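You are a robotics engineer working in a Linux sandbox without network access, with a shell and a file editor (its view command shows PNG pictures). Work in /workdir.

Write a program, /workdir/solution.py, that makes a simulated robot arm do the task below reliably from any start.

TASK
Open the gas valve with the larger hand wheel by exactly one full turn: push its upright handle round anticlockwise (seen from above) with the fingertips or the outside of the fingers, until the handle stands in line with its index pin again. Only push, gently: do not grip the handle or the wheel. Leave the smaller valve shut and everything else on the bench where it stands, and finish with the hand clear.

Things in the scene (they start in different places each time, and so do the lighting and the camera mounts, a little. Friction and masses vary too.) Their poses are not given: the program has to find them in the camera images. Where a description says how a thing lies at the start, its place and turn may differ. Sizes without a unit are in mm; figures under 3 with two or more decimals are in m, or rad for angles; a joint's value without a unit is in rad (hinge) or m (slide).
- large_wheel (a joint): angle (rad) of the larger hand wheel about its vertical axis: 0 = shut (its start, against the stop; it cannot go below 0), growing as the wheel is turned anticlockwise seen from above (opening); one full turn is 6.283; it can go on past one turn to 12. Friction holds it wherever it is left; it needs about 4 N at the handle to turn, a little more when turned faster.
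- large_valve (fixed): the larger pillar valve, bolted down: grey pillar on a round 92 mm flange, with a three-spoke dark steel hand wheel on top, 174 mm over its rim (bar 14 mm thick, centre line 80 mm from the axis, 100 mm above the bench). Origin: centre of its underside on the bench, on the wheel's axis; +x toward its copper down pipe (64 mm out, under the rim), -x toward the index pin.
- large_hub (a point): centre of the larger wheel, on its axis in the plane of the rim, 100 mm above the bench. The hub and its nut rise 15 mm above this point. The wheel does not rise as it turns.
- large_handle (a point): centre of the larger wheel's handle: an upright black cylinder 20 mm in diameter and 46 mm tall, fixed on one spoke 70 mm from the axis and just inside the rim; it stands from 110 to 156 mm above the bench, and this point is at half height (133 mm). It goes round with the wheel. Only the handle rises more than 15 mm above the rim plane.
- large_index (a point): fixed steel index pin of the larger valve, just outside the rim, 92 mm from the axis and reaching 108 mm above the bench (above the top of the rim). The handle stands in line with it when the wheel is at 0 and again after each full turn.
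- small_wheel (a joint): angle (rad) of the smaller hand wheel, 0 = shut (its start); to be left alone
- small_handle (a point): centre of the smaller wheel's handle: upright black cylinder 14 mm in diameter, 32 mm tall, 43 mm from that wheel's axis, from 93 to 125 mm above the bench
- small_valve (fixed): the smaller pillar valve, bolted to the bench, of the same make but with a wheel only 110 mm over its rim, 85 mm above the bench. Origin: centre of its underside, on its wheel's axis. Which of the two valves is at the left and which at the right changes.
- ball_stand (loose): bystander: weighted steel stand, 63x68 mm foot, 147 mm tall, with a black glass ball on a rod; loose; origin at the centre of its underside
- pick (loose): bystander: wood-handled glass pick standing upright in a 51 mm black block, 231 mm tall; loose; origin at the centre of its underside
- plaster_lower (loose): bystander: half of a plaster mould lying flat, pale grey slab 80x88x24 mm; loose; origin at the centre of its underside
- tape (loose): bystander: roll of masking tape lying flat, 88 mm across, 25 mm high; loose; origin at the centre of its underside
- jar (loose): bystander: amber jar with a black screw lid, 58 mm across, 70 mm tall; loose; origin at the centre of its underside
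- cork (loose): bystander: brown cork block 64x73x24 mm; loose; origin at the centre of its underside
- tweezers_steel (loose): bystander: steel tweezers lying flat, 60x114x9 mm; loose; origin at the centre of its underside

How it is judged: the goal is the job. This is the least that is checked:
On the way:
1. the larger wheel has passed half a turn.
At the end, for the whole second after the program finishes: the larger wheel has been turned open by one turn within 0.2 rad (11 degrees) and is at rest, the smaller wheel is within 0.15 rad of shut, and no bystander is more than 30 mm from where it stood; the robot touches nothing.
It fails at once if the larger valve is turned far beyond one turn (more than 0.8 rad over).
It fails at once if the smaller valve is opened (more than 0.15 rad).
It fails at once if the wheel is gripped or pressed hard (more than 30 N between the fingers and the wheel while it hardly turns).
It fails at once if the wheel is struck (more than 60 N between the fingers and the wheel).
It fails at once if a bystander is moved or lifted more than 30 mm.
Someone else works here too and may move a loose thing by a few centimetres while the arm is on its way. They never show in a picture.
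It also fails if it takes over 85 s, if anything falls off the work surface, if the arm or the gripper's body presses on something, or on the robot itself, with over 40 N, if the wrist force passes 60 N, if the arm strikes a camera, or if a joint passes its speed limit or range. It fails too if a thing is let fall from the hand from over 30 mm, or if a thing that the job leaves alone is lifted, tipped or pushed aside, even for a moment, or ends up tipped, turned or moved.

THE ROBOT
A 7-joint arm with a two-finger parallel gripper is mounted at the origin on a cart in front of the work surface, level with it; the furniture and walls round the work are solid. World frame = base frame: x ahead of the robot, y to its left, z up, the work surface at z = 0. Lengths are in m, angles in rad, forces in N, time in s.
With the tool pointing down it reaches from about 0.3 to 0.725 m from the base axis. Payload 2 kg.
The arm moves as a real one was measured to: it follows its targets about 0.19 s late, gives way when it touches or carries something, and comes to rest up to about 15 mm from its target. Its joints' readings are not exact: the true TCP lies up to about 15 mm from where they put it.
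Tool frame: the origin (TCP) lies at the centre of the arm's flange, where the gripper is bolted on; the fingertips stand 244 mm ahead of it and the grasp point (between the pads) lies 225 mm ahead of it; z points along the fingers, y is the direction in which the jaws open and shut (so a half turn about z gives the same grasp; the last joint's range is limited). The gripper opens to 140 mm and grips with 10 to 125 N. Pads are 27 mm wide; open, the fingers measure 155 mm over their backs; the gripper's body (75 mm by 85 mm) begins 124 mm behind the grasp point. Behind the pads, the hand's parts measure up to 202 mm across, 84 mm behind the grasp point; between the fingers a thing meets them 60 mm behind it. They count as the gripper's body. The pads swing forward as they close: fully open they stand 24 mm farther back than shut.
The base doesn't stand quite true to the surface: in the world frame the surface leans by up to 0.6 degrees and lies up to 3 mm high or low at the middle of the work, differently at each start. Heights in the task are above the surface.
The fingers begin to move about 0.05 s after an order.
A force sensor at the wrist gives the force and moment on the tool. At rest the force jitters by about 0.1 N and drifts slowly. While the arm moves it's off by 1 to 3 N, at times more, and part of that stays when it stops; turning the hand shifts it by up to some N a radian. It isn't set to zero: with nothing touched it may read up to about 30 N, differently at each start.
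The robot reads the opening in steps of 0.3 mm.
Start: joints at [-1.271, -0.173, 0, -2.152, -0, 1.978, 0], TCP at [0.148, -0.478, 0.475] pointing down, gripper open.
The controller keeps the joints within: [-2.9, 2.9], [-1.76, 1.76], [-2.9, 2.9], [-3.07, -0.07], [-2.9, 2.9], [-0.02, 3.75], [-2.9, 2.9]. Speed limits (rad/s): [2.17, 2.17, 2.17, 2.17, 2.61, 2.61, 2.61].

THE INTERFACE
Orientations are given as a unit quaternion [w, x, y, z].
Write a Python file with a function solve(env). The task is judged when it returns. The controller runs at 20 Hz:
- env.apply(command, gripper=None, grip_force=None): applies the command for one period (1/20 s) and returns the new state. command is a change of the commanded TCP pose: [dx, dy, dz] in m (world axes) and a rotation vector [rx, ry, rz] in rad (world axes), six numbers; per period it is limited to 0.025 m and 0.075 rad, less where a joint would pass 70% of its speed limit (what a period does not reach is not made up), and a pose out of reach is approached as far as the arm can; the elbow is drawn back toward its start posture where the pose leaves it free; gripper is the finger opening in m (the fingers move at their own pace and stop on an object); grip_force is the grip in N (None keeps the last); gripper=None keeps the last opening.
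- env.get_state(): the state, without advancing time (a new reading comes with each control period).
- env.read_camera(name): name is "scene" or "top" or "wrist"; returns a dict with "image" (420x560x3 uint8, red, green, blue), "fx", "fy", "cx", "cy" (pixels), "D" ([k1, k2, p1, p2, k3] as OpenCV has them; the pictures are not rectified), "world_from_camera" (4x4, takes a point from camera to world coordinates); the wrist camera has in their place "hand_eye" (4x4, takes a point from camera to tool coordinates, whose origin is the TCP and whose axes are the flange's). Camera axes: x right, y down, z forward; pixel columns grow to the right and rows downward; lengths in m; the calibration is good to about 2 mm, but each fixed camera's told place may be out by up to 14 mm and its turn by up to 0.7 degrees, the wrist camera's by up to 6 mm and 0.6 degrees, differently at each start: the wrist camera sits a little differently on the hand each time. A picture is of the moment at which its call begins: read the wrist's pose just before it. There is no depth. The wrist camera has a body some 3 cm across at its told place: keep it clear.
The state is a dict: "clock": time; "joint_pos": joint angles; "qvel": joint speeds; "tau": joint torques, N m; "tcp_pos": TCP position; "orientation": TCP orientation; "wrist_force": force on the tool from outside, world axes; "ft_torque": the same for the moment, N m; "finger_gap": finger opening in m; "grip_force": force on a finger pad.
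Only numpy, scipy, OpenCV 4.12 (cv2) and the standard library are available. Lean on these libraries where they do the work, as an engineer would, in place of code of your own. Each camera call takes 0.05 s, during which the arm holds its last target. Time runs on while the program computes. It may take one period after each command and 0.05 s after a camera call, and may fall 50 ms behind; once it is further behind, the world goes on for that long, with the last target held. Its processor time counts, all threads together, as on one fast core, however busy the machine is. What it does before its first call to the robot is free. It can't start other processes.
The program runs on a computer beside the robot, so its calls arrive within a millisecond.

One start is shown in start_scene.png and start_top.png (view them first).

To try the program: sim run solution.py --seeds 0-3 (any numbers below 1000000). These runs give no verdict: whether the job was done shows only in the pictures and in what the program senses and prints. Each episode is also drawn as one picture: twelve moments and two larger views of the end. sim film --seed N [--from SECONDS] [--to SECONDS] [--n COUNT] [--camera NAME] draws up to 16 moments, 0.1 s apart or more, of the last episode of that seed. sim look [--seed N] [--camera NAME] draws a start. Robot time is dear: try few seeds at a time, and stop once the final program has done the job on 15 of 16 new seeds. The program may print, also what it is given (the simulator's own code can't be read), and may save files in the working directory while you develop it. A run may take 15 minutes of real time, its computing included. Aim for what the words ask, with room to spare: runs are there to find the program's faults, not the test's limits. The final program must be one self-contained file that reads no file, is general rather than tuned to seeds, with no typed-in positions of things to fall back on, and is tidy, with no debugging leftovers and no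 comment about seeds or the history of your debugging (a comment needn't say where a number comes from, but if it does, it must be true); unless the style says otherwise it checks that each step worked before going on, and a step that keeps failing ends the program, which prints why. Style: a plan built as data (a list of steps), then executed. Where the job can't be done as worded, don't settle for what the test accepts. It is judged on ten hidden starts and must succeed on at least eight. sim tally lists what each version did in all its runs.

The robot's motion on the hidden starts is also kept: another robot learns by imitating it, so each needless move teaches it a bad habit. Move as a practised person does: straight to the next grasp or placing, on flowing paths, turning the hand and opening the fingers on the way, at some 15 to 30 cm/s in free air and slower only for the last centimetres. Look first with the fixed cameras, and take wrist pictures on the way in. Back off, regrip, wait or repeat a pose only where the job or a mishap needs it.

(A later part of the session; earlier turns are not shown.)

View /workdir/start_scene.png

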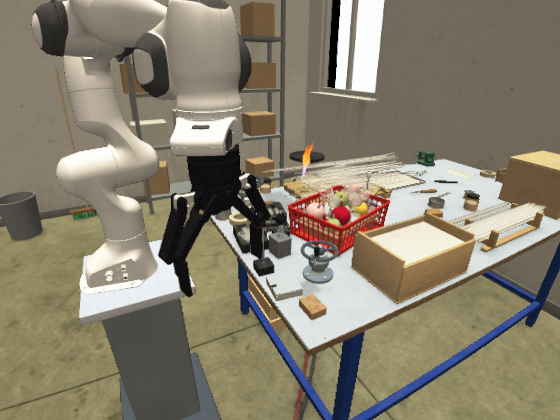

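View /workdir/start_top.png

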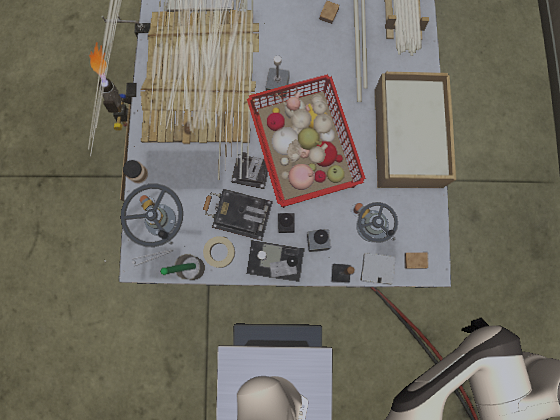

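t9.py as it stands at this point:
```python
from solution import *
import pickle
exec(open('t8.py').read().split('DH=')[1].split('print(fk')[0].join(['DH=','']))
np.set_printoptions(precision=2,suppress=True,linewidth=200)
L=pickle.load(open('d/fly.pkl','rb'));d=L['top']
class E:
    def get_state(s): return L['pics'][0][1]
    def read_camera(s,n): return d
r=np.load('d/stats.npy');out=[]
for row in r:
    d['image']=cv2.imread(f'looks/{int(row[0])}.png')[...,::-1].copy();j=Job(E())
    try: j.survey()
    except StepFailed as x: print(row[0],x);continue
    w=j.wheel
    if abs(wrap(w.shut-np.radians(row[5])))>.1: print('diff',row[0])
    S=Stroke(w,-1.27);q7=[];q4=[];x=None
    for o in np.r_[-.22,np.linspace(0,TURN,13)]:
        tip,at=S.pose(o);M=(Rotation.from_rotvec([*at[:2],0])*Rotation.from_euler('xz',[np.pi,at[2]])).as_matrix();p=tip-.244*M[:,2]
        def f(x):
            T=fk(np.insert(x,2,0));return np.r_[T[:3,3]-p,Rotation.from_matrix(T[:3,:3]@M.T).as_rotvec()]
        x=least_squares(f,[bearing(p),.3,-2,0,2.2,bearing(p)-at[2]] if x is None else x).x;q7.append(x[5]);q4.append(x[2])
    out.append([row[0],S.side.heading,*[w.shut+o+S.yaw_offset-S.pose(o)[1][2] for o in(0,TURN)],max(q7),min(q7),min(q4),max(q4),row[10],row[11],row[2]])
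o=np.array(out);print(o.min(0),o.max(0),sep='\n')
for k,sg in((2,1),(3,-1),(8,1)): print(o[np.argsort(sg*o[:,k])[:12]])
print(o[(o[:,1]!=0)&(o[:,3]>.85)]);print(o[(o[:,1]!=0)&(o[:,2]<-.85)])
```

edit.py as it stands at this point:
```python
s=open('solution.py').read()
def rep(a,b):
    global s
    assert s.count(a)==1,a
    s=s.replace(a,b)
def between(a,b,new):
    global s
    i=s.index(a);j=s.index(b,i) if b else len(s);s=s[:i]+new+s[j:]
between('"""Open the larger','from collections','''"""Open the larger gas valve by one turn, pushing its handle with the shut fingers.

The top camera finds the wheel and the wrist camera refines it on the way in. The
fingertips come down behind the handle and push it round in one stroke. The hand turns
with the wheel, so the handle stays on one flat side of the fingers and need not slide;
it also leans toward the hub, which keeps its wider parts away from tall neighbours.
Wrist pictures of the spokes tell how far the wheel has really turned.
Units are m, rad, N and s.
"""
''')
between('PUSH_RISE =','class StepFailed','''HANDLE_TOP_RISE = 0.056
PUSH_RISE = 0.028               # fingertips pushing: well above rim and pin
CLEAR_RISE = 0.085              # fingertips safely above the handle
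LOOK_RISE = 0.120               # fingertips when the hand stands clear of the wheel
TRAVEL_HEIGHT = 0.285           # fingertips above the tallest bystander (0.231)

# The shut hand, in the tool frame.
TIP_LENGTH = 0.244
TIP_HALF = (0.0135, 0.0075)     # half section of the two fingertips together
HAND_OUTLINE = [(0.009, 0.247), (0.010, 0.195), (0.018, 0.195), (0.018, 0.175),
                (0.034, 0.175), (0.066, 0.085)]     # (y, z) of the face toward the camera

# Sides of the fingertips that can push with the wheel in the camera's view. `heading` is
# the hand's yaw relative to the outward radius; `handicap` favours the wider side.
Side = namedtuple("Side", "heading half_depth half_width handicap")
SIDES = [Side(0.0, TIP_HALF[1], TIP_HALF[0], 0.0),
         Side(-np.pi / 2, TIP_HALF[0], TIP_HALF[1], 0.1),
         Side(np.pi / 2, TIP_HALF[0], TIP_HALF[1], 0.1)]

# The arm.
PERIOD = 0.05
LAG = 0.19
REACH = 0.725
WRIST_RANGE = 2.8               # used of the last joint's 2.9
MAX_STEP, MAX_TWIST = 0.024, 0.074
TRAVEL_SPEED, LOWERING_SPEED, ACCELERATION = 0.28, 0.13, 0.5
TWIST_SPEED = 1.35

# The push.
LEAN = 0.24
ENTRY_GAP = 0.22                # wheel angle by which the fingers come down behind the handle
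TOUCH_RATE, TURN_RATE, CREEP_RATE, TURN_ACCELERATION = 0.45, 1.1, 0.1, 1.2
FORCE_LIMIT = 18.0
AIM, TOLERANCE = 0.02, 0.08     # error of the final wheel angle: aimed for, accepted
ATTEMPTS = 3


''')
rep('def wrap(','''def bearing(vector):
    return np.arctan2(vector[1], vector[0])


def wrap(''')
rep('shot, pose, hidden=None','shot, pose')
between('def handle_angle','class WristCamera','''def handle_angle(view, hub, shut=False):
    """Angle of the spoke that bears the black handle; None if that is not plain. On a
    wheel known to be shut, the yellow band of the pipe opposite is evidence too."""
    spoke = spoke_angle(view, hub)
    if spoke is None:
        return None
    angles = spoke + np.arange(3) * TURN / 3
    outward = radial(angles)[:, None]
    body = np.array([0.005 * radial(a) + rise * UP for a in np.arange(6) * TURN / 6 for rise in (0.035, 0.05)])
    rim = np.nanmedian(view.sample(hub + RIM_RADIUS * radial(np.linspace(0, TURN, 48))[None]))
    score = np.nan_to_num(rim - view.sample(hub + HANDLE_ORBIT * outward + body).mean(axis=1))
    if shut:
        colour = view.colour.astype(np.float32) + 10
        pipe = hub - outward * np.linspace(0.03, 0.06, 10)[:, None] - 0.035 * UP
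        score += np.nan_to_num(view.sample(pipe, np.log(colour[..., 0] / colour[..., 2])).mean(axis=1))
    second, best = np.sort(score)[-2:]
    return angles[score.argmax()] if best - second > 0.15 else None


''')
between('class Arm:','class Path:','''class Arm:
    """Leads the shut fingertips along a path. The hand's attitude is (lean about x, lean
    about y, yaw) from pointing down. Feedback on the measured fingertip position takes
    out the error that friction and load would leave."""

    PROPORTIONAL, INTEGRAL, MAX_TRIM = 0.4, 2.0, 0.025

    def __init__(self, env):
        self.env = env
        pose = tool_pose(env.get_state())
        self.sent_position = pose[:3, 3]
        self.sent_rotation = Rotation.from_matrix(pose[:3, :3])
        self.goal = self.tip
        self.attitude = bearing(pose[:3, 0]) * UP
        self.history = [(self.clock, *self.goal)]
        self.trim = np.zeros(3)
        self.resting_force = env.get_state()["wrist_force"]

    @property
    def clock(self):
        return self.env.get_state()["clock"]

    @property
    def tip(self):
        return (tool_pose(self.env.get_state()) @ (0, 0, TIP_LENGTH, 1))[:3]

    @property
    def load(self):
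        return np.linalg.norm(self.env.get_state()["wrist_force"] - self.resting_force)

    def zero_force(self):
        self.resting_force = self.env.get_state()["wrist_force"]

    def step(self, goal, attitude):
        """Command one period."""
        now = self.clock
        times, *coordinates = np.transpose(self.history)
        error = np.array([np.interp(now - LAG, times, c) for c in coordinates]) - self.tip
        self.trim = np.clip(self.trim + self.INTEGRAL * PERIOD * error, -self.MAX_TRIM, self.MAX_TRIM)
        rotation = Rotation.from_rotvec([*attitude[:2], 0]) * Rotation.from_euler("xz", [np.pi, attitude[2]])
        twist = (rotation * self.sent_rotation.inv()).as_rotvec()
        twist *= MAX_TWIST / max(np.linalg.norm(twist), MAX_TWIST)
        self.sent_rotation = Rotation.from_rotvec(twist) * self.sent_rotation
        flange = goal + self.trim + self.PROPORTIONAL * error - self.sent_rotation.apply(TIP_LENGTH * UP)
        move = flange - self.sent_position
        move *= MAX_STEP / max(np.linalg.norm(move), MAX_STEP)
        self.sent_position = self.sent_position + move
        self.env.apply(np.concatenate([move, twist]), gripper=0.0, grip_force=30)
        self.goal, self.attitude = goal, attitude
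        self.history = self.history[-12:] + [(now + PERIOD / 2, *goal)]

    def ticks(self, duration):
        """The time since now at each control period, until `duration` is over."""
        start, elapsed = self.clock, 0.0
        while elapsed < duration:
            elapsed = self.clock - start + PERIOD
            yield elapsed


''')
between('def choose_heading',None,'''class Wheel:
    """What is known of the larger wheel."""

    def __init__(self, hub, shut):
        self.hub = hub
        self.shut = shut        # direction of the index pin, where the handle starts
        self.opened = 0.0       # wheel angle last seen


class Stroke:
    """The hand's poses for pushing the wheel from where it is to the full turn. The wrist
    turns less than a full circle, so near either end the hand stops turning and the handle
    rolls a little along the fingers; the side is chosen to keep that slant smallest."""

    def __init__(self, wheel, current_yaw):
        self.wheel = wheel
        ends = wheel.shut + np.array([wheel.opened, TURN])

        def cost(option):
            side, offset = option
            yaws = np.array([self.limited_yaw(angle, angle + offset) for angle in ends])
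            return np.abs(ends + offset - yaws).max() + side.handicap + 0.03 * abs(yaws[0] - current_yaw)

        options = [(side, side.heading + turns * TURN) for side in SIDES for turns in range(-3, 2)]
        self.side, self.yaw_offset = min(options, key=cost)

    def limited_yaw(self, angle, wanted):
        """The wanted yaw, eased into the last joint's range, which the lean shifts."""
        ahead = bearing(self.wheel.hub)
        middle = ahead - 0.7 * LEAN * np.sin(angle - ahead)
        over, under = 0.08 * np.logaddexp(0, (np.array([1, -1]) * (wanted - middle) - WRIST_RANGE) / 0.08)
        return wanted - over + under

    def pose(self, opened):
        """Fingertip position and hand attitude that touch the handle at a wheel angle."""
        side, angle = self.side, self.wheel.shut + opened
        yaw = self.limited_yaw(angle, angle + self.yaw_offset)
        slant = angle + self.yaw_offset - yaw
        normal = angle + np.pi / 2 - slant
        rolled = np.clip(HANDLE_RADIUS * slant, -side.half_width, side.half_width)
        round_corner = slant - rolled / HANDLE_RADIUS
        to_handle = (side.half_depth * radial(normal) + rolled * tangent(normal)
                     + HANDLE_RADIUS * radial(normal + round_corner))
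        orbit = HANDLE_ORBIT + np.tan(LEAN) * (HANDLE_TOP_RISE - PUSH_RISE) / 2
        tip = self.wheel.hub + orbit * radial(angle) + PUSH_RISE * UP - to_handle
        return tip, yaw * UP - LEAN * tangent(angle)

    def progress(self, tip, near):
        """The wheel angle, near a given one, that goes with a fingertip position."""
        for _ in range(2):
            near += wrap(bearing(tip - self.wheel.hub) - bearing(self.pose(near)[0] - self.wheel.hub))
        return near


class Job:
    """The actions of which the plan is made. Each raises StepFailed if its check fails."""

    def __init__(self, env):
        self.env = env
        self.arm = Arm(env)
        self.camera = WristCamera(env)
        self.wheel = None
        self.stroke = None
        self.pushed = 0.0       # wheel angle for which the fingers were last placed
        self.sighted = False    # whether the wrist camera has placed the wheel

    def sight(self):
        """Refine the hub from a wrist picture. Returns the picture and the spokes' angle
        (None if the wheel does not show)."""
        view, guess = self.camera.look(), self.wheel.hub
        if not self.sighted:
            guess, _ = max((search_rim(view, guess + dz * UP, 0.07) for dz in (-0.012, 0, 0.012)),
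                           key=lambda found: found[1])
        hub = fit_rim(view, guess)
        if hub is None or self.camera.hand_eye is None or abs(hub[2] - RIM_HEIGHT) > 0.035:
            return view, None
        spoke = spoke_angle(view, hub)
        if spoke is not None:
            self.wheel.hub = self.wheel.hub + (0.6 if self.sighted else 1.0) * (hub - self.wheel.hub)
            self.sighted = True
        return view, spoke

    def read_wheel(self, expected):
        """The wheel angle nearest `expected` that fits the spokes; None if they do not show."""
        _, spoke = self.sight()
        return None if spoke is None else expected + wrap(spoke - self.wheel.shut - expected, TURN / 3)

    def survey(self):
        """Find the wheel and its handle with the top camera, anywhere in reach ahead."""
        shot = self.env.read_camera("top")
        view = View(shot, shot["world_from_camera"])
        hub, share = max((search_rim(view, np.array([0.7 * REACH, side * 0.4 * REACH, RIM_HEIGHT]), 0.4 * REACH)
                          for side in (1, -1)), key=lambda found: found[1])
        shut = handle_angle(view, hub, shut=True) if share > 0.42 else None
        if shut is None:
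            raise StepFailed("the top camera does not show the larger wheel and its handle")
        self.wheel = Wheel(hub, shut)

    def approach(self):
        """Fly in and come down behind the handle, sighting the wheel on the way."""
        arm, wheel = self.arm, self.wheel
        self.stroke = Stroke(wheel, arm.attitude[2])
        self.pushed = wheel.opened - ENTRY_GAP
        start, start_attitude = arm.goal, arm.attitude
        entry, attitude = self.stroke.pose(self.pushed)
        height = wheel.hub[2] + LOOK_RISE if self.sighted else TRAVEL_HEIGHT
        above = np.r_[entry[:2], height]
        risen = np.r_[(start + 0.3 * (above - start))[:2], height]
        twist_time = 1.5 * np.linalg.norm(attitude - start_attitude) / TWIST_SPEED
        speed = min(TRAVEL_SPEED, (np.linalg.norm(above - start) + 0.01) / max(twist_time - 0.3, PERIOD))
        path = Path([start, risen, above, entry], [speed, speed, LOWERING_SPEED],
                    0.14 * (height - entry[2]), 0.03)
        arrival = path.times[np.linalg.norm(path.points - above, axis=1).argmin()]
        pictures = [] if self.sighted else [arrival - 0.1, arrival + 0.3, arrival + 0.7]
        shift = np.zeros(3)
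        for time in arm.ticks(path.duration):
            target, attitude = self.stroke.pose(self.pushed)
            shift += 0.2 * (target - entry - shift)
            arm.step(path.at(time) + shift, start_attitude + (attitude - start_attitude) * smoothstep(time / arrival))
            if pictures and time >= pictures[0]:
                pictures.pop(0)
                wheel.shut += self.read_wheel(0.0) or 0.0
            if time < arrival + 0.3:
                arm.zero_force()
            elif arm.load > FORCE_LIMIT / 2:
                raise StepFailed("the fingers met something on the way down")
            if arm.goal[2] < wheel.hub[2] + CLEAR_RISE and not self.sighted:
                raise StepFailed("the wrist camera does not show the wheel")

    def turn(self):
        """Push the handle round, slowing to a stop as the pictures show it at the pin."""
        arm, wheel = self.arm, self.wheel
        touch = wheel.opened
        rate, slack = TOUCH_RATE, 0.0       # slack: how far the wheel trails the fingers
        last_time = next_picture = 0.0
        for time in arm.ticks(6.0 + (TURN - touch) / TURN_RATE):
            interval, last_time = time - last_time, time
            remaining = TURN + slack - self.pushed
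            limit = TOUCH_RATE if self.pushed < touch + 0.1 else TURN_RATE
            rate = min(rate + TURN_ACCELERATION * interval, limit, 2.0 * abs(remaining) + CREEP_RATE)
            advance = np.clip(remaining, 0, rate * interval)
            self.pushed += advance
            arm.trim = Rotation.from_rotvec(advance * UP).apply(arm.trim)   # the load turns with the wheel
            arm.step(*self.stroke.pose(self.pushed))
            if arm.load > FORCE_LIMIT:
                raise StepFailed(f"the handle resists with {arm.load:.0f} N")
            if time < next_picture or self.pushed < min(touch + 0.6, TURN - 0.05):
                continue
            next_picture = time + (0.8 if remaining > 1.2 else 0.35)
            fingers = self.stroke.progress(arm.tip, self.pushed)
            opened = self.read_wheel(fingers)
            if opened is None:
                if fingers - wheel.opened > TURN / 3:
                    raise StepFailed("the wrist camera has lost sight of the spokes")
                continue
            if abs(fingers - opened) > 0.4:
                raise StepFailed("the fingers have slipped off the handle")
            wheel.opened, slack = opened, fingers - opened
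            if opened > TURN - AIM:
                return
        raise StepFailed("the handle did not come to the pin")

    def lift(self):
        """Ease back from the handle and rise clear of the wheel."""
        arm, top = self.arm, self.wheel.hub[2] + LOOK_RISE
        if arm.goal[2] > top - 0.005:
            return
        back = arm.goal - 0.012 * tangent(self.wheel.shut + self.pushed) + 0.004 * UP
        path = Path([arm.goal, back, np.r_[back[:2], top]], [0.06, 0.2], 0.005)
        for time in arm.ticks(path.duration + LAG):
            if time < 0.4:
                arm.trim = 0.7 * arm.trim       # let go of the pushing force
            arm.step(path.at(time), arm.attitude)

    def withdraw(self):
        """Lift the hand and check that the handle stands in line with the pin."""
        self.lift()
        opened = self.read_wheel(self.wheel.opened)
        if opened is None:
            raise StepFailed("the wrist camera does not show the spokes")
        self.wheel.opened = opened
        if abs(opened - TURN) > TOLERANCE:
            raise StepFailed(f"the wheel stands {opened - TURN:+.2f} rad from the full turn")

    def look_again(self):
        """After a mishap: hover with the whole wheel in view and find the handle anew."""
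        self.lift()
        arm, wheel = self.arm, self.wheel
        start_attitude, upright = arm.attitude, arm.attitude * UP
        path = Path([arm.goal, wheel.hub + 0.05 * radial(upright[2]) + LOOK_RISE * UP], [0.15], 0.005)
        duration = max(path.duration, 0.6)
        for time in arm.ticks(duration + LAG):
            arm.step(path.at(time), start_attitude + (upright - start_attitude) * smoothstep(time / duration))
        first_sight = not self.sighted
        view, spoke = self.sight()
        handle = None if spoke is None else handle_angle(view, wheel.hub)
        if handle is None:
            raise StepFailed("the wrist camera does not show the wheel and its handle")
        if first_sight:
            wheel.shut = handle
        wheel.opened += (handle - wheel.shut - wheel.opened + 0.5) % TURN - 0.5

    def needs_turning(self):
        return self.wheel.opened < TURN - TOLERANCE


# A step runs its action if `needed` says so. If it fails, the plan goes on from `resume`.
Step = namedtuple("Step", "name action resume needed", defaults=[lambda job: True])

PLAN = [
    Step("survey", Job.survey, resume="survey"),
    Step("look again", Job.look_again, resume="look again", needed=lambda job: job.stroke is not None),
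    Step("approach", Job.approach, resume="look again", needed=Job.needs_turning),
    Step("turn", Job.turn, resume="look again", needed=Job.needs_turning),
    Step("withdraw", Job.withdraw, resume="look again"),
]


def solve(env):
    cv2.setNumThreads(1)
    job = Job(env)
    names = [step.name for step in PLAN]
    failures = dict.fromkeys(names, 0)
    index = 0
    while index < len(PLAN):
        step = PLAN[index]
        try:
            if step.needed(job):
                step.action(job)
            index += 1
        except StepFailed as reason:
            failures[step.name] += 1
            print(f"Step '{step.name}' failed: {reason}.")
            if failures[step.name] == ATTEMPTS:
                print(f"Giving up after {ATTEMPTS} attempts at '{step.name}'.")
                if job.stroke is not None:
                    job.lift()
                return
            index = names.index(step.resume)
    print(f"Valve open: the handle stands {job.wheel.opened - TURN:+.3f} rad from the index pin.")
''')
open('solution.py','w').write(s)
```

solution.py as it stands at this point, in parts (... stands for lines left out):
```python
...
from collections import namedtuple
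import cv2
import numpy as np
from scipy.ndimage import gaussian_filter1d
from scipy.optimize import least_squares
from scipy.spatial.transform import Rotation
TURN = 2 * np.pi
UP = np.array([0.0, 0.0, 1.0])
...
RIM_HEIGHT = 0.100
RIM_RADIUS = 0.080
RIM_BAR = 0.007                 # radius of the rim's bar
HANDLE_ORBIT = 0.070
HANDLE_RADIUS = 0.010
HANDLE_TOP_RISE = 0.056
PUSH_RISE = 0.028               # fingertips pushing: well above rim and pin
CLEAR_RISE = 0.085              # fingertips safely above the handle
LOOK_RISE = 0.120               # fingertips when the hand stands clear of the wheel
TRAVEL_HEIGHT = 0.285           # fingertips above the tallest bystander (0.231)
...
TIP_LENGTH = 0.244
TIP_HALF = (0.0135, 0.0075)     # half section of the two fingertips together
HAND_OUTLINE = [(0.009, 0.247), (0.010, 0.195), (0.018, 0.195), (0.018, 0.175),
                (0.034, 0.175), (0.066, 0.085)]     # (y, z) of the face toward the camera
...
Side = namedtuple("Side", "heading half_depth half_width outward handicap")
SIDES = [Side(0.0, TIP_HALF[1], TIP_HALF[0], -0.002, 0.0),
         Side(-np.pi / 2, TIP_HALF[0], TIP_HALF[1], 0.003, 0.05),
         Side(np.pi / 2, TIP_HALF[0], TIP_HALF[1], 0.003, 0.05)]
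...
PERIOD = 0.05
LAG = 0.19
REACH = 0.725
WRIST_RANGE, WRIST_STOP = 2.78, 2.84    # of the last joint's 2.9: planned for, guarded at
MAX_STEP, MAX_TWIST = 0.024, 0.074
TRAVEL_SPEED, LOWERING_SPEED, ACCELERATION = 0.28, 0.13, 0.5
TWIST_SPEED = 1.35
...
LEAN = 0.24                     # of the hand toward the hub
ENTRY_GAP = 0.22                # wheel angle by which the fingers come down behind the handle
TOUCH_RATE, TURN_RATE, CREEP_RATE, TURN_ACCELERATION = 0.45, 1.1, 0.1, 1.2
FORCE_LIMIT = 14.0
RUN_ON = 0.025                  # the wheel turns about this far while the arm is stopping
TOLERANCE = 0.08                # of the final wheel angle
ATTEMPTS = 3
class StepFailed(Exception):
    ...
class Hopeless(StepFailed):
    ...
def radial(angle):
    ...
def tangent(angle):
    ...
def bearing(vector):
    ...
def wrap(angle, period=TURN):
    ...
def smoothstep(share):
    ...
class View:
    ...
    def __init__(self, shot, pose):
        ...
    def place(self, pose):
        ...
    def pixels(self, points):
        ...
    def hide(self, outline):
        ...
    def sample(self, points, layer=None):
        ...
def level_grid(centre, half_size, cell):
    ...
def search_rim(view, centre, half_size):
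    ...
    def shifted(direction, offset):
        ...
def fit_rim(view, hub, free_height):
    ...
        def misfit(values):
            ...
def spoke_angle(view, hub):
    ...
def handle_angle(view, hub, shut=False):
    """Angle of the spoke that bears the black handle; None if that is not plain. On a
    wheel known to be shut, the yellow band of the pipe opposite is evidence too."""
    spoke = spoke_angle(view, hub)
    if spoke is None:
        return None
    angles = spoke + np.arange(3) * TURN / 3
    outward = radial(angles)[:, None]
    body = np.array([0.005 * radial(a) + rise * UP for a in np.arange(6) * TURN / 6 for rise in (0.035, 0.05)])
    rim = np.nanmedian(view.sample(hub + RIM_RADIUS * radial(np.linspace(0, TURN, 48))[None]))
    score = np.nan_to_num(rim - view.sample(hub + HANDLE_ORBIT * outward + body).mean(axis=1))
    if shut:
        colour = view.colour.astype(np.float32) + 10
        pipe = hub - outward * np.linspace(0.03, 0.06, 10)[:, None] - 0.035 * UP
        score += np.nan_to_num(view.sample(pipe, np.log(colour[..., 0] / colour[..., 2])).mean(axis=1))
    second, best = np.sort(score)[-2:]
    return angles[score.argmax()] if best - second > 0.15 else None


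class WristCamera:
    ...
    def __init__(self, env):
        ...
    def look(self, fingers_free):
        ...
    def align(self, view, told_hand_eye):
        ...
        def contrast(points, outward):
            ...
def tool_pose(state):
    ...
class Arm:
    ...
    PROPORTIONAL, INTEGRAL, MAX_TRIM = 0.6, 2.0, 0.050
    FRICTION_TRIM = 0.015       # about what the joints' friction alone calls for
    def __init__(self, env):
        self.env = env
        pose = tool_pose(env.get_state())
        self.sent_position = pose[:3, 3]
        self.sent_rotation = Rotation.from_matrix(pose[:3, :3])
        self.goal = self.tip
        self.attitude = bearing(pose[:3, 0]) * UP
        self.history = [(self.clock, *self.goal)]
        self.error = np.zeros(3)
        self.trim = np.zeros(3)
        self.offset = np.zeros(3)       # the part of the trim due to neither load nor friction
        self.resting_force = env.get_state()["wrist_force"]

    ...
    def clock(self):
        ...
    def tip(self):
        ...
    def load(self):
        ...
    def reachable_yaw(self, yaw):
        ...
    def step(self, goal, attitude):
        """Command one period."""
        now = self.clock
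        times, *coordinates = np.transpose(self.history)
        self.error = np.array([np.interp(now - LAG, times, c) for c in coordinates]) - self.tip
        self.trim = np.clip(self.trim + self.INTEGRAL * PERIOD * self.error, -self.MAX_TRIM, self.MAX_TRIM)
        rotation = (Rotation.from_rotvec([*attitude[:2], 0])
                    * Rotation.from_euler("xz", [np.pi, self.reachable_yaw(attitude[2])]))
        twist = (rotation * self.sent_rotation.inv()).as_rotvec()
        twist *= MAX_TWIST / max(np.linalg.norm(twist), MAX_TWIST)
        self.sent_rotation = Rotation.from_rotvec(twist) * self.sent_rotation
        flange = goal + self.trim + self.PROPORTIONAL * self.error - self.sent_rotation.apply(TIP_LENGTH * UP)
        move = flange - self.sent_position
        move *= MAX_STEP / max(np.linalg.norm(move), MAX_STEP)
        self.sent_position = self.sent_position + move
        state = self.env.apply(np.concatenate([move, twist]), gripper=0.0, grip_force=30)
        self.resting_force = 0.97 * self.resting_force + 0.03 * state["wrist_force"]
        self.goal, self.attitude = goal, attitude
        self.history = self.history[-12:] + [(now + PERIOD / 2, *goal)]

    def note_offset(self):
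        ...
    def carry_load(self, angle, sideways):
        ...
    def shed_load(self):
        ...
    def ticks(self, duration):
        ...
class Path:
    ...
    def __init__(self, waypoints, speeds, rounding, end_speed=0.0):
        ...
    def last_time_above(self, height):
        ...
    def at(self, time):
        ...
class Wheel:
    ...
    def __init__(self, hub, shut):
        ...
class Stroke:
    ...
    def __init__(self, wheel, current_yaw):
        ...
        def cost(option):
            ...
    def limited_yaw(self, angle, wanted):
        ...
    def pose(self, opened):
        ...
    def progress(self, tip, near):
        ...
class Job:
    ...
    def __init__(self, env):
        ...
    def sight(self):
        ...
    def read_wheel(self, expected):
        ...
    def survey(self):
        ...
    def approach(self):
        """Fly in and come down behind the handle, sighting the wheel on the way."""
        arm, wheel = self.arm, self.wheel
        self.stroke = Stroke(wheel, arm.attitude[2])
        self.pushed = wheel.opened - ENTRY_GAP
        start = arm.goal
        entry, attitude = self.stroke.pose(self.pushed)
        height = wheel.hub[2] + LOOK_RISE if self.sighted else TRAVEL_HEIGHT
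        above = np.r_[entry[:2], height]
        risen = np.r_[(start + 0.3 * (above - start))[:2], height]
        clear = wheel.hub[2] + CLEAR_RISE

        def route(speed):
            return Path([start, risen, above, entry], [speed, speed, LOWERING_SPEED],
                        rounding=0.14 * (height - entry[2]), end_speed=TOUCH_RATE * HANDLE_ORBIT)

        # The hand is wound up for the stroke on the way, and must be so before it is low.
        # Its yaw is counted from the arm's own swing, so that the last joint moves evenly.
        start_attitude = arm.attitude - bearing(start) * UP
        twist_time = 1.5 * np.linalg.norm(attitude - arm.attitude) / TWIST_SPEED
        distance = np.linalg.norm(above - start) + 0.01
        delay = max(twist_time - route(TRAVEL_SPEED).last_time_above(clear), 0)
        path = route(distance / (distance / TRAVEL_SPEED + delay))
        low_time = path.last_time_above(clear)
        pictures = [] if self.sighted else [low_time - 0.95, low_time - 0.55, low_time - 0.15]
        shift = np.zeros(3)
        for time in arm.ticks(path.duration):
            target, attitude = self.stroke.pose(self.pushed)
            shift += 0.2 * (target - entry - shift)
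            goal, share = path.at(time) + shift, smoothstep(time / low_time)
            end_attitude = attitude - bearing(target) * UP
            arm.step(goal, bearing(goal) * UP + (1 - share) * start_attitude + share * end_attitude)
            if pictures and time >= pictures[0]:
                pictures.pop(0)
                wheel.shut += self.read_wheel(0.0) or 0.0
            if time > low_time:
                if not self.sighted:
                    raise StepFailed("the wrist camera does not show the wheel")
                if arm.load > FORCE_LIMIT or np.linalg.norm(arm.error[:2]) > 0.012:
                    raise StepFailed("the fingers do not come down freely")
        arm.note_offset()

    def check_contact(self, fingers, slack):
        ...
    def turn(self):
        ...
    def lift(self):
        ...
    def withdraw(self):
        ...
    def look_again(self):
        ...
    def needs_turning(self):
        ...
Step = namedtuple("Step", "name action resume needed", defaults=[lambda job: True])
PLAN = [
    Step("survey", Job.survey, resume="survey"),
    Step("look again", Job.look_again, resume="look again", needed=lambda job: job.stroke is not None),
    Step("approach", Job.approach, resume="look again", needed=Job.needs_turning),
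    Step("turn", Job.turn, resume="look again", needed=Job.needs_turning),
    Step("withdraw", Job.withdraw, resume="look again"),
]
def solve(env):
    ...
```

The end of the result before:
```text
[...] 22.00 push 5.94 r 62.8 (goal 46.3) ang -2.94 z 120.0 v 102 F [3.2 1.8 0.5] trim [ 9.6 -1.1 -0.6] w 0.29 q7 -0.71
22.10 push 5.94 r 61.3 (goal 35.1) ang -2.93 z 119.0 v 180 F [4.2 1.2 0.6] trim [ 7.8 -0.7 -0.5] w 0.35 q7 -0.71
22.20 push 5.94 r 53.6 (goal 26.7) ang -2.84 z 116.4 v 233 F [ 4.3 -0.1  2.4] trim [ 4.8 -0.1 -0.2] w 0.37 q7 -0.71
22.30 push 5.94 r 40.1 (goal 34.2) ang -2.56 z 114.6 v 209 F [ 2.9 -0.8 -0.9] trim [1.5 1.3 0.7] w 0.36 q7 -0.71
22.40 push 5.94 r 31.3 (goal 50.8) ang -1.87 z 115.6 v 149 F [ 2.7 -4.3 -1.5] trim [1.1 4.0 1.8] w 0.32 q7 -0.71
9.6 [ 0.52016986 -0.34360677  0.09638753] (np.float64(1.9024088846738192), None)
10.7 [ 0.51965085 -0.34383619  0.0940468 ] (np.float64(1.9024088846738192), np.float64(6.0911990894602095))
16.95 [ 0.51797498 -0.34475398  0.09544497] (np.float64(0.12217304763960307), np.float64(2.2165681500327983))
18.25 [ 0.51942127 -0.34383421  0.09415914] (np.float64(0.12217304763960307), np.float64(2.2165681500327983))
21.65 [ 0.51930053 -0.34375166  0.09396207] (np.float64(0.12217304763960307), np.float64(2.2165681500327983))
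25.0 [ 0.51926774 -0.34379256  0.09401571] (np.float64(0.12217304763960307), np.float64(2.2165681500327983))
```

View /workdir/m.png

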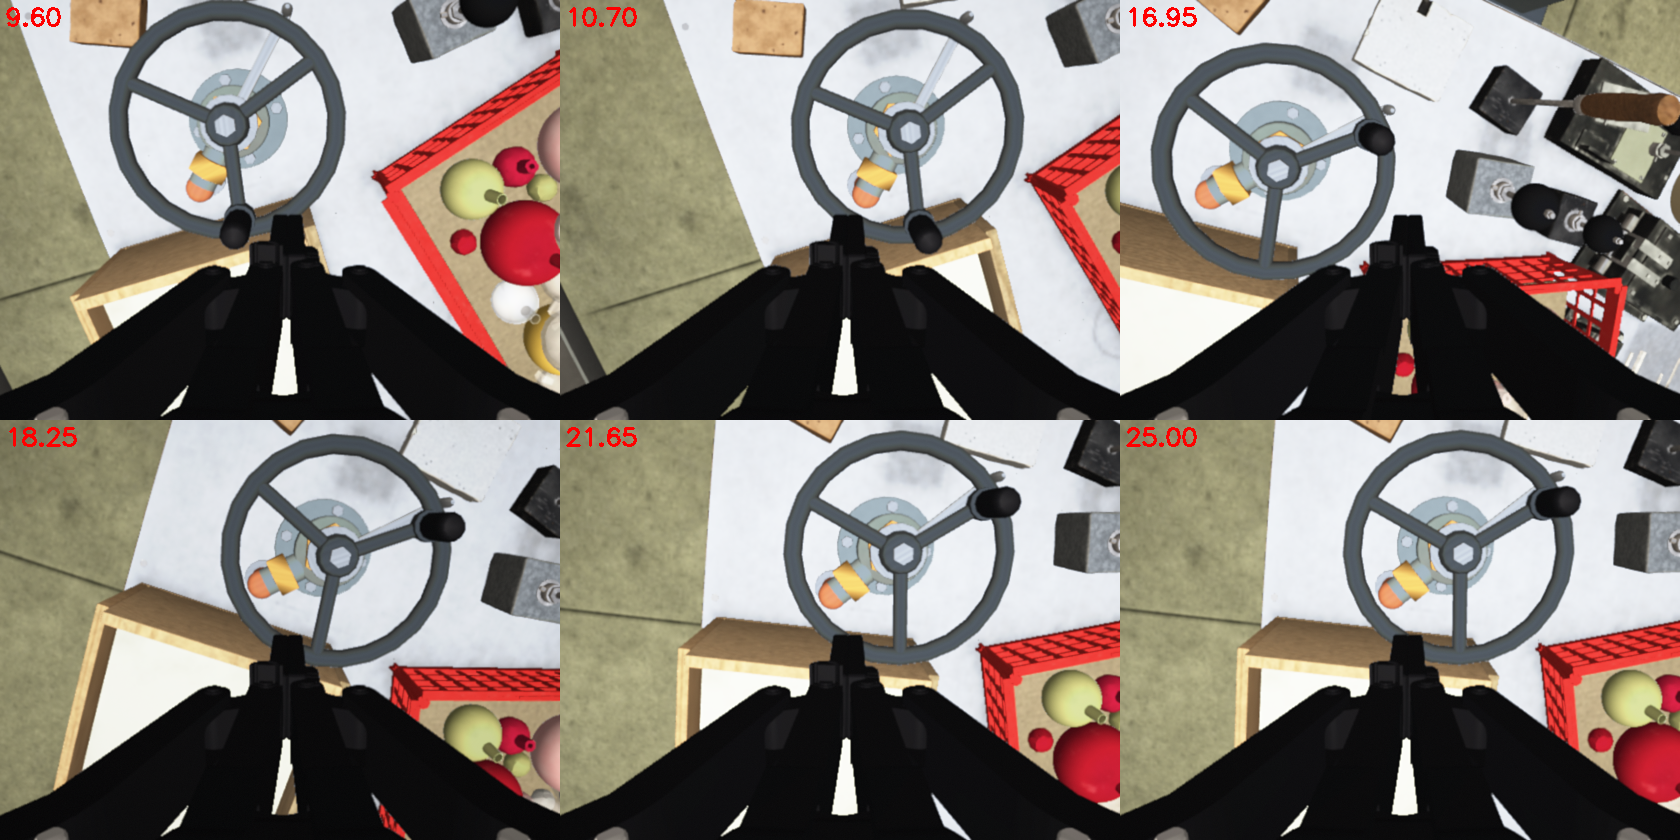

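```bash
cd /workdir; cat > edit7.py <<'E'
exec(open('edit.py').read().split("between('\"\"\"Open")[0])
rep('''    score = np.nan_to_num(rim - view.sample(hub + HANDLE_ORBIT * outward + body).mean(axis=1))
''','''    darkness = np.ma.masked_invalid(rim - view.sample(hub + HANDLE_ORBIT * outward + body))
    score = darkness.mean(axis=1).filled(0.0)
''')
rep('''            if time > low_time:
                if not self.sighted:
                    raise StepFailed("the wrist camera does not show the wheel")
                if arm.load > FORCE_LIMIT or np.linalg.norm(arm.error[:2]) > 0.012:
                    raise StepFailed("the fingers do not come down freely")
''','''            if time > low_time and not self.sighted:
                raise StepFailed("the wrist camera does not show the wheel")
            tip = arm.tip
            if tip[2] < clear - 0.01 and (arm.load > FORCE_LIMIT or np.linalg.norm((tip - target)[:2]) > 0.014):
                raise StepFailed("the fingers do not come down freely behind the handle")
''')
rep('''        delay = max(twist_time - route(TRAVEL_SPEED).last_time_above(clear), 0)
        path = route(distance / (distance / TRAVEL_SPEED + delay))
''','''        speed = LOWERING_SPEED if self.sighted else TRAVEL_SPEED
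        delay = max(twist_time - route(speed).last_time_above(clear), 0)
        path = route(distance / (distance / speed + delay))
''')
rep('''        self.error = np.zeros(3)
''','')
s=s.replace('self.error','error')
open('solution.py','w').write(s)
E
python3 edit7.py; python3 - <<'E'
from solution import *
import pickle,glob
for f in sorted(glob.glob('d/r*'))[-17:-1]:
    S=[e for e in pickle.load(open(f,'rb')) if e[0]=='step'];o=[]
    for _,s,c,g,pushed,trim,hub,shut,att in S:
        tip=(tool_pose(s)@(0,0,.244,1))[:3]
        if pushed==-.22 and tip[2]<hub[2]+.075:o.append(np.linalg.norm((tip-g)[:2]))
    print('%.1f'%(max(o)*1e3),end=' ')
E
python3 t9.py | head -3; tail -n 18 dev.py | sed -n '/^_turn/,$p' > inj.py; cat solution.py wrap.py inj.py > dev.py; sim run dev.py --seeds 1006
```

```text
3.4 4.0 6.2 1.6 3.7 2.5 2.2 3.9 1.7 2.5 2.1 3.6 4.0 2.3 3.5 3.3 [10.   -1.57 -1.15  0.25  2.66 -2.86 -2.61 -2.47  0.12 50.71 -0.44]
[199.     1.57   0.31   1.16   2.87  -2.1   -1.59  -1.33   0.57 266.05   0.39]
[[ 83.     0.    -1.15   0.25   2.81  -2.1   -1.84  -1.65   0.51 245.13   0.3 ]
seed 1006: ran (24.5 s)
  peaks (forces smoothed over 0.04 s; joint_speed as a share of its limit): {'wrist_N': 10.51, 'joint_speed': 0.65}
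  printed:
    Step 'turn' failed: injected.
    Step 'withdraw' failed: the handle stands 0.12 rad short of the pin.
    Valve open: the handle stands -0.026 rad from the index pin.
    eye [ 4.4 -2.4]
    hub [ 0.518 -0.344  0.095] shut 2.34 side -1.6 slants [-2.14, 0.34]
    d/r1799217339016.pkl
seed 1006 drawn, picture: /workdir/pics/film_36_1006.png
1 run
```

```bash
cd /workdir; sim run solution.py --seeds 2000-2007 | grep -v -e printed; sim run solution.py --seeds 2008-2015 | grep -v -e printed; sim tally | tail -4
```

```text
seed 2000: ran (12.6 s)
  peaks (forces smoothed over 0.04 s; joint_speed as a share of its limit): {'wrist_N': 7.88, 'joint_speed': 0.66}
    Valve open: the handle stands -0.017 rad from the index pin.
seed 2001: ran (14.3 s)
  peaks (forces smoothed over 0.04 s; joint_speed as a share of its limit): {'wrist_N': 10.57, 'joint_speed': 0.57}
    Valve open: the handle stands +0.009 rad from the index pin.
seed 2002: ran (12.45 s)
  peaks (forces smoothed over 0.04 s; joint_speed as a share of its limit): {'wrist_N': 9.91, 'joint_speed': 0.69}
    Valve open: the handle stands +0.000 rad from the index pin.
seed 2003: ran (12.6 s)
  peaks (forces smoothed over 0.04 s; joint_speed as a share of its limit): {'wrist_N': 9.25, 'joint_speed': 0.7}
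    Valve open: the handle stands -0.017 rad from the index pin.
seed 2004: ran (12.75 s)
  peaks (forces smoothed over 0.04 s; joint_speed as a share of its limit): {'wrist_N': 7.81, 'joint_speed': 0.68}
    Valve open: the handle stands -0.017 rad from the index pin.
seed 2005: ran (14.55 s)
  peaks (forces smoothed over 0.04 s; joint_speed as a share of its limit): {'wrist_N': 12.37, 'joint_speed': 0.57}
    Valve open: the handle stands -0.009 rad from the index pin.
seed 2006: ran (14.35 s)
  peaks (forces smoothed over 0.04 s; joint_speed as a share of its limit): {'wrist_N': 9.78, 'joint_speed': 0.56}
    Valve open: the handle stands +0.000 rad from the index pin.
seed 2007: ran (12.35 s)
  peaks (forces smoothed over 0.04 s; joint_speed as a share of its limit): {'wrist_N': 9.52, 'joint_speed': 0.68}
    Valve open: the handle stands -0.017 rad from the index pin.
seed 2000 drawn, picture: /workdir/pics/film_44_2000.png
seed 2001 drawn, picture: /workdir/pics/film_44_2001.png
seed 2002 drawn, picture: /workdir/pics/film_44_2002.png
seed 2003 drawn, picture: /workdir/pics/film_44_2003.png
seed 2004 drawn, picture: /workdir/pics/film_44_2004.png
seed 2005 drawn, picture: /workdir/pics/film_44_2005.png
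seed 2006 drawn, picture: /workdir/pics/film_44_2006.png
seed 2007 drawn, picture: /workdir/pics/film_44_2007.png
8 run
seed 2008: ran (12.45 s)
  peaks (forces smoothed over 0.04 s; joint_speed as a share of its limit): {'wrist_N': 8.24, 'joint_speed': 0.68}
    Valve open: the handle stands -0.009 rad from the index pin.
seed 2009: ran (14.25 s)
  peaks (forces smoothed over 0.04 s; joint_speed as a share of its limit): {'wrist_N': 11.74, 'joint_speed': 0.54}
    Valve open: the handle stands +0.017 rad from the index pin.
seed 2010: ran (14.45 s)
  peaks (forces smoothed over 0.04 s; joint_speed as a share of its limit): {'wrist_N': 12.04, 'joint_speed': 0.56}
    Valve open: the handle stands +0.044 rad from the index pin.
seed 2011: ran (12.55 s)
  peaks (forces smoothed over 0.04 s; joint_speed as a share of its limit): {'wrist_N': 7.94, 'joint_speed': 0.68}
    Valve open: the handle stands +0.000 rad from the index pin.
seed 2012: ran (14.3 s)
  peaks (forces smoothed over 0.04 s; joint_speed as a share of its limit): {'wrist_N': 10.94, 'joint_speed': 0.51}
    Valve open: the handle stands +0.044 rad from the index pin.
seed 2013: ran (12.55 s)
  peaks (forces smoothed over 0.04 s; joint_speed as a share of its limit): {'wrist_N': 9.49, 'joint_speed': 0.69}
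    Valve open: the handle stands -0.009 rad from the index pin.
seed 2014: ran (14.35 s)
  peaks (forces smoothed over 0.04 s; joint_speed as a share of its limit): {'wrist_N': 11.45, 'joint_speed': 0.56}
    Valve open: the handle stands +0.026 rad from the index pin.
seed 2015: ran (12.35 s)
  peaks (forces smoothed over 0.04 s; joint_speed as a share of its limit): {'wrist_N': 9.2, 'joint_speed': 0.7}
    Valve open: the handle stands +0.009 rad from the index pin.
seed 2008 drawn, picture: /workdir/pics/film_52_2008.png
seed 2009 drawn, picture: /workdir/pics/film_52_2009.png
seed 2010 drawn, picture: /workdir/pics/film_52_2010.png
seed 2011 drawn, picture: /workdir/pics/film_52_2011.png
seed 2012 drawn, picture: /workdir/pics/film_52_2012.png
seed 2013 drawn, picture: /workdir/pics/film_52_2013.png
seed 2014 drawn, picture: /workdir/pics/film_52_2014.png
seed 2015 drawn, picture: /workdir/pics/film_52_2015.png
8 run
version 11, dev.py: 6 runs, on seeds 27,29,140,161-162,1006; peak wrist force 10 N, highest fall 0 mm, largest shift of a thing to be left alone 0 mm
version 12, dev.py: 1 runs, on seeds 1006; peak wrist force 10 N, highest fall 0 mm, largest shift of a thing to be left alone 0 mm
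version 13, dev.py: 1 runs, on seeds 1006; peak wrist force 10 N, highest fall 0 mm, largest shift of a thing to be left alone 0 mm
version 14, solution.py as it stands: 16 runs, on seeds 2000-2015; peak wrist force 12 N, highest fall 0 mm, largest shift of a thing to be left alone 0 mm
```

```bash
cd /workdir; python3 -c "
import cv2,glob,numpy as np
I=[cv2.imread(f)[675:,:600] for f in sorted(glob.glob('pics/film_*_20??.png'),key=lambda f:f[-8:])]
cv2.imwrite('m.png',cv2.resize(np.vstack([np.hstack(I[i:i+4]) for i in range(0,16,4)]),None,fx=.8,fy=.8,interpolation=cv2.INTER_AREA))"; grep -n -i -E 'seed|pickle|open\(|debug' solution.py; tail -45 solution.py
```

View /workdir/m.png

View /workdir/pics/film_44_2005.png

```text
        if first_sight:
            wheel.shut = handle
        opened = wheel.opened + (handle - wheel.shut - wheel.opened + 0.5) % TURN - 0.5
        if opened > self.pushed + 1.0:
            raise StepFailed("the handle shows where the fingers cannot have pushed it")
        wheel.opened = opened

    def needs_turning(self):
        return self.wheel.opened < TURN - TOLERANCE


# A step runs its action if `needed` says so. If it fails, the plan goes on from `resume`.
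Step = namedtuple("Step", "name action resume needed", defaults=[lambda job: True])

PLAN = [
    Step("survey", Job.survey, resume="survey"),
    Step("look again", Job.look_again, resume="look again", needed=lambda job: job.stroke is not None),
    Step("approach", Job.approach, resume="look again", needed=Job.needs_turning),
    Step("turn", Job.turn, resume="look again", needed=Job.needs_turning),
    Step("withdraw", Job.withdraw, resume="look again"),
]


def solve(env):
    cv2.setNumThreads(1)
    job = Job(env)
    names = [step.name for step in PLAN]
    failures = dict.fromkeys(names, 0)
    index = 0
    while index < len(PLAN):
        step = PLAN[index]
        try:
            if step.needed(job):
                step.action(job)
            index += 1
        except StepFailed as reason:
            failures[step.name] += 1
            print(f"Step '{step.name}' failed: {reason}.")
            if failures[step.name] == ATTEMPTS or isinstance(reason, Hopeless):
                print("Giving up.")
                if job.stroke is not None:
                    job.lift()
                return
            index = names.index(step.resume)
    print(f"Valve open: the handle stands {job.wheel.opened - TURN:+.3f} rad from the index pin.")
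```

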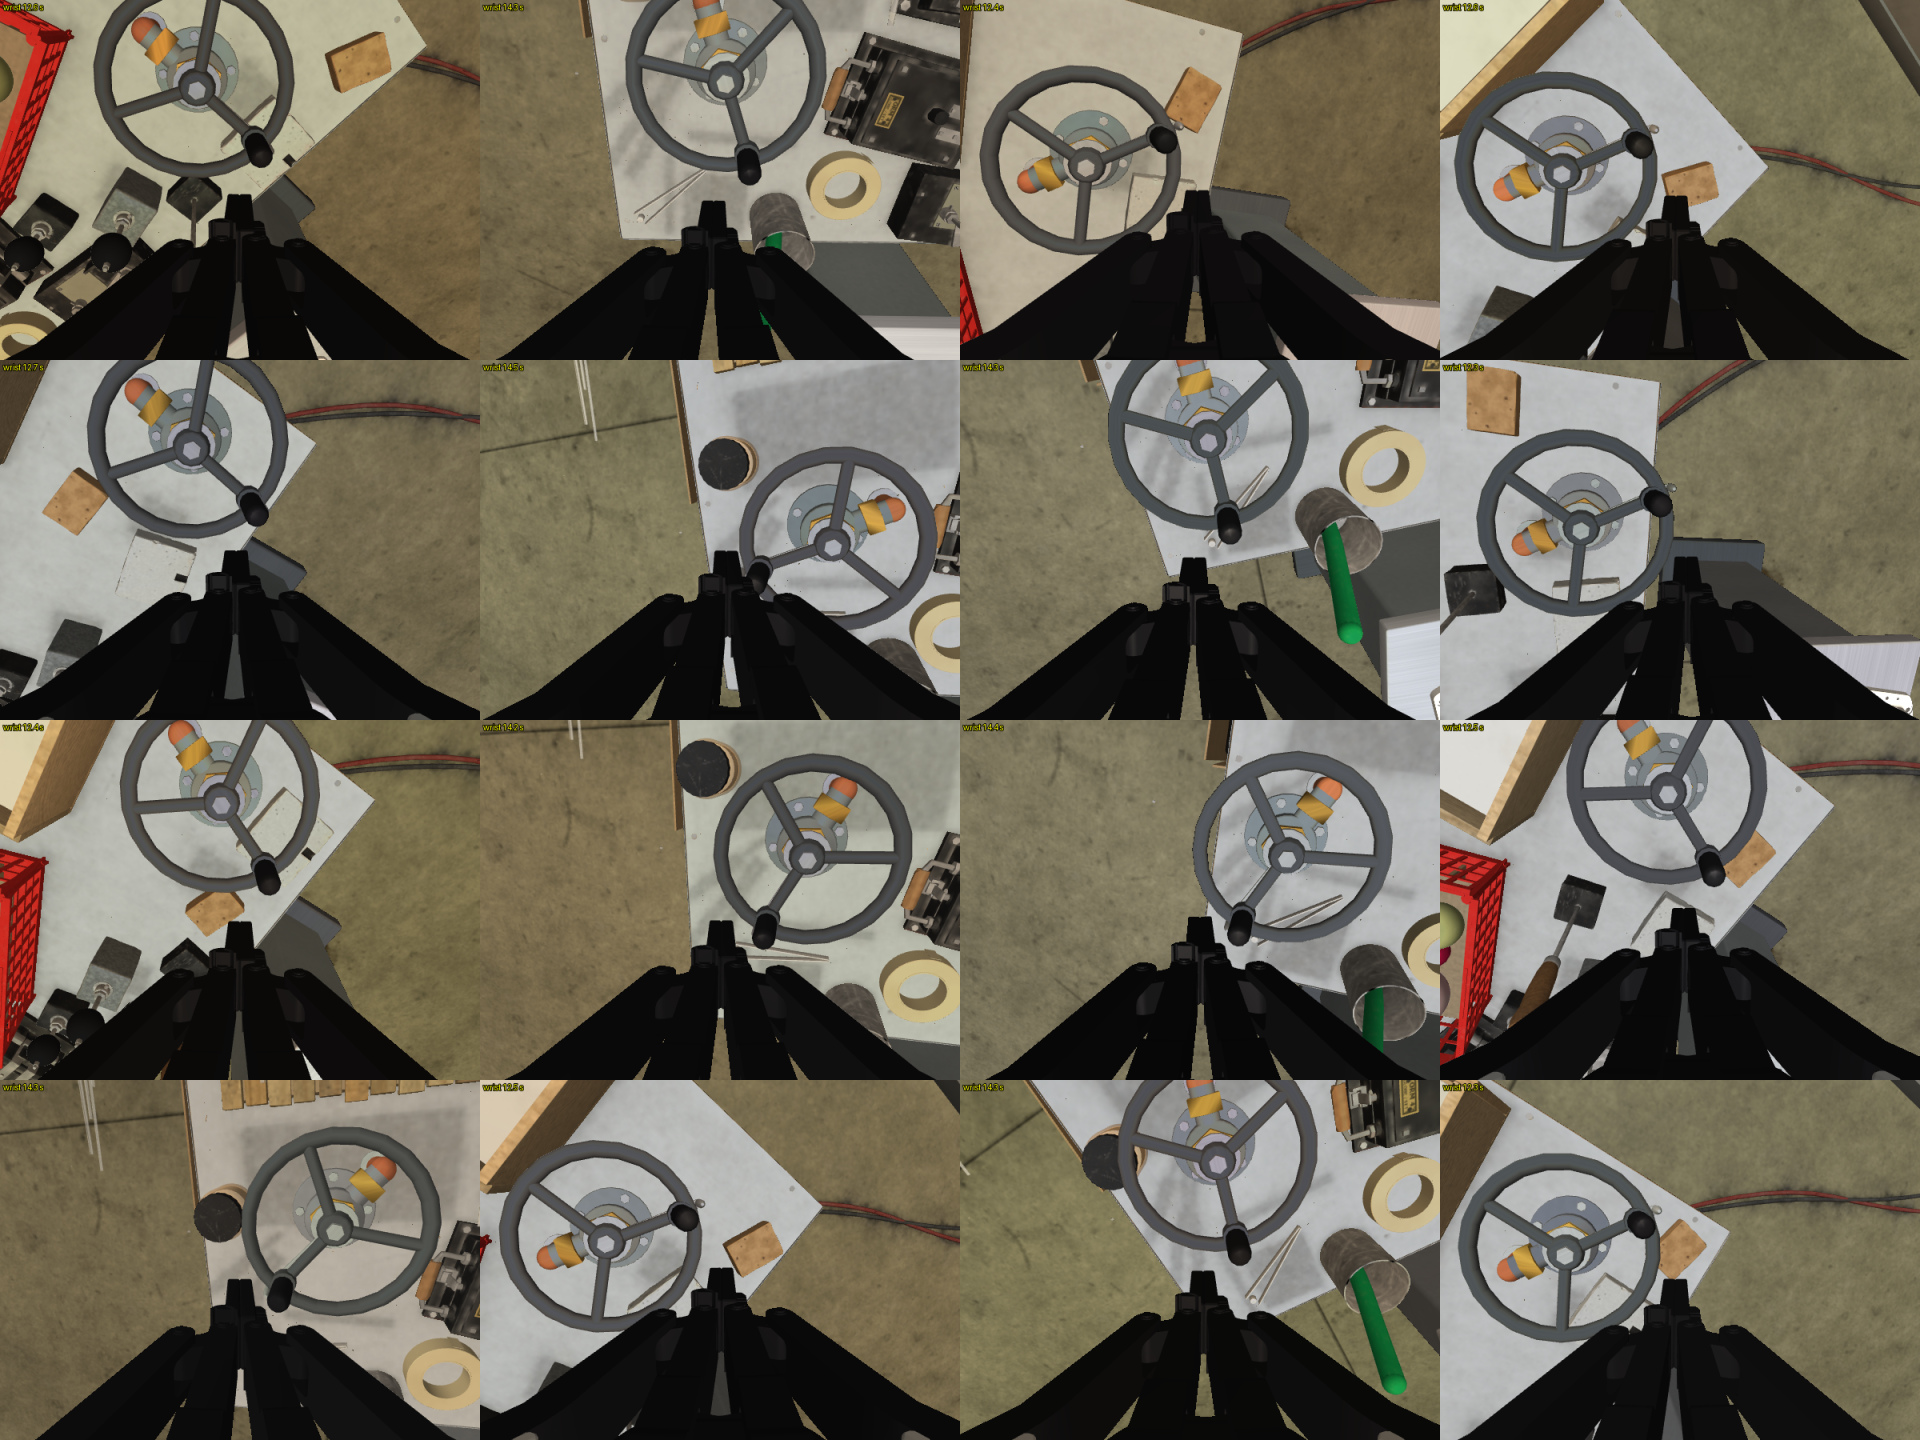

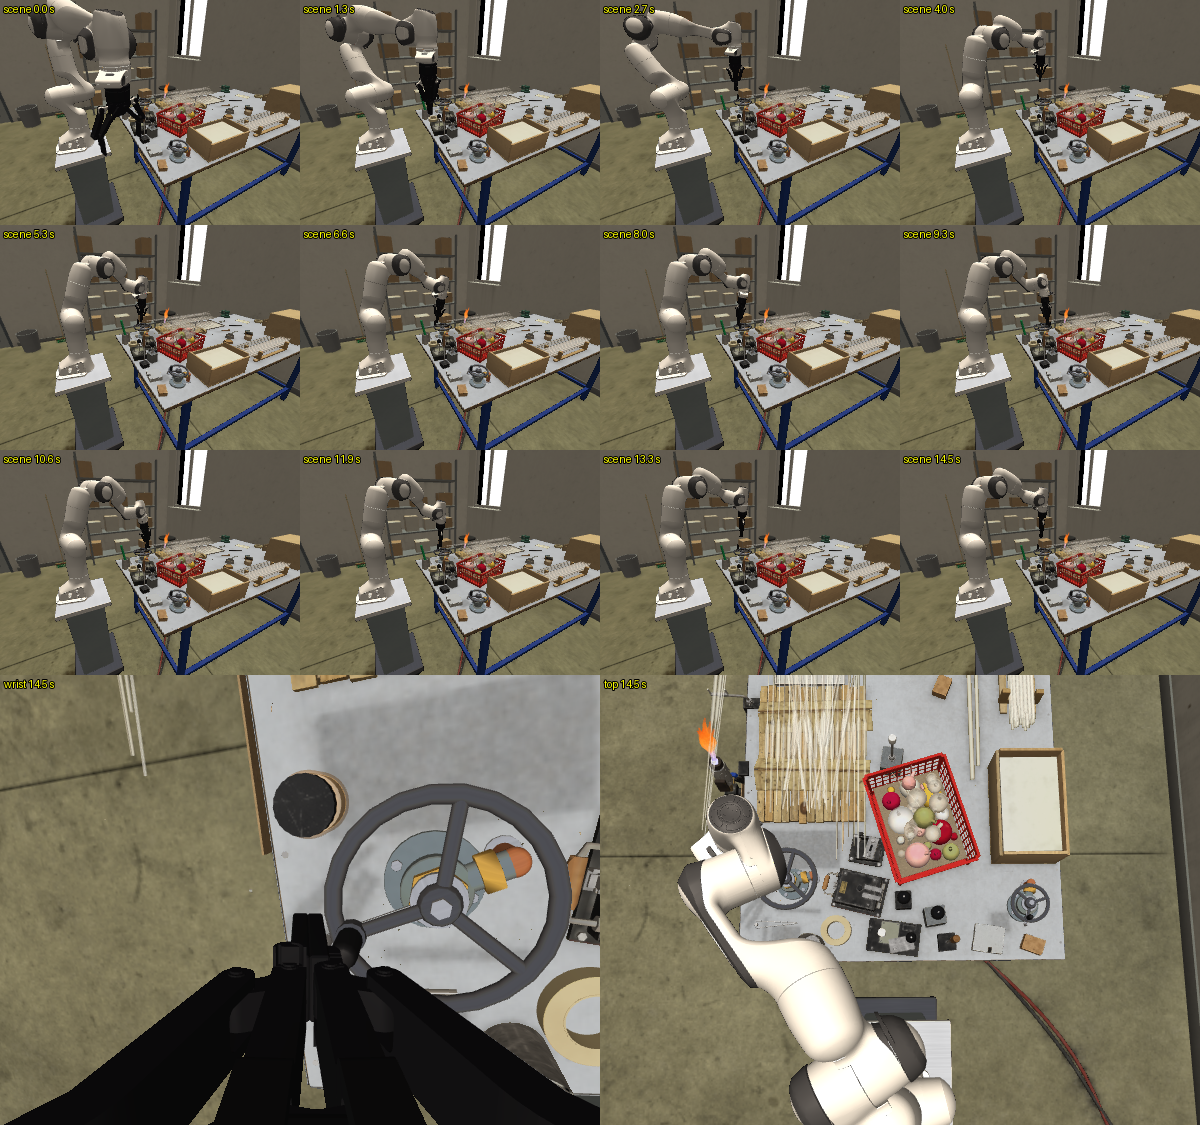

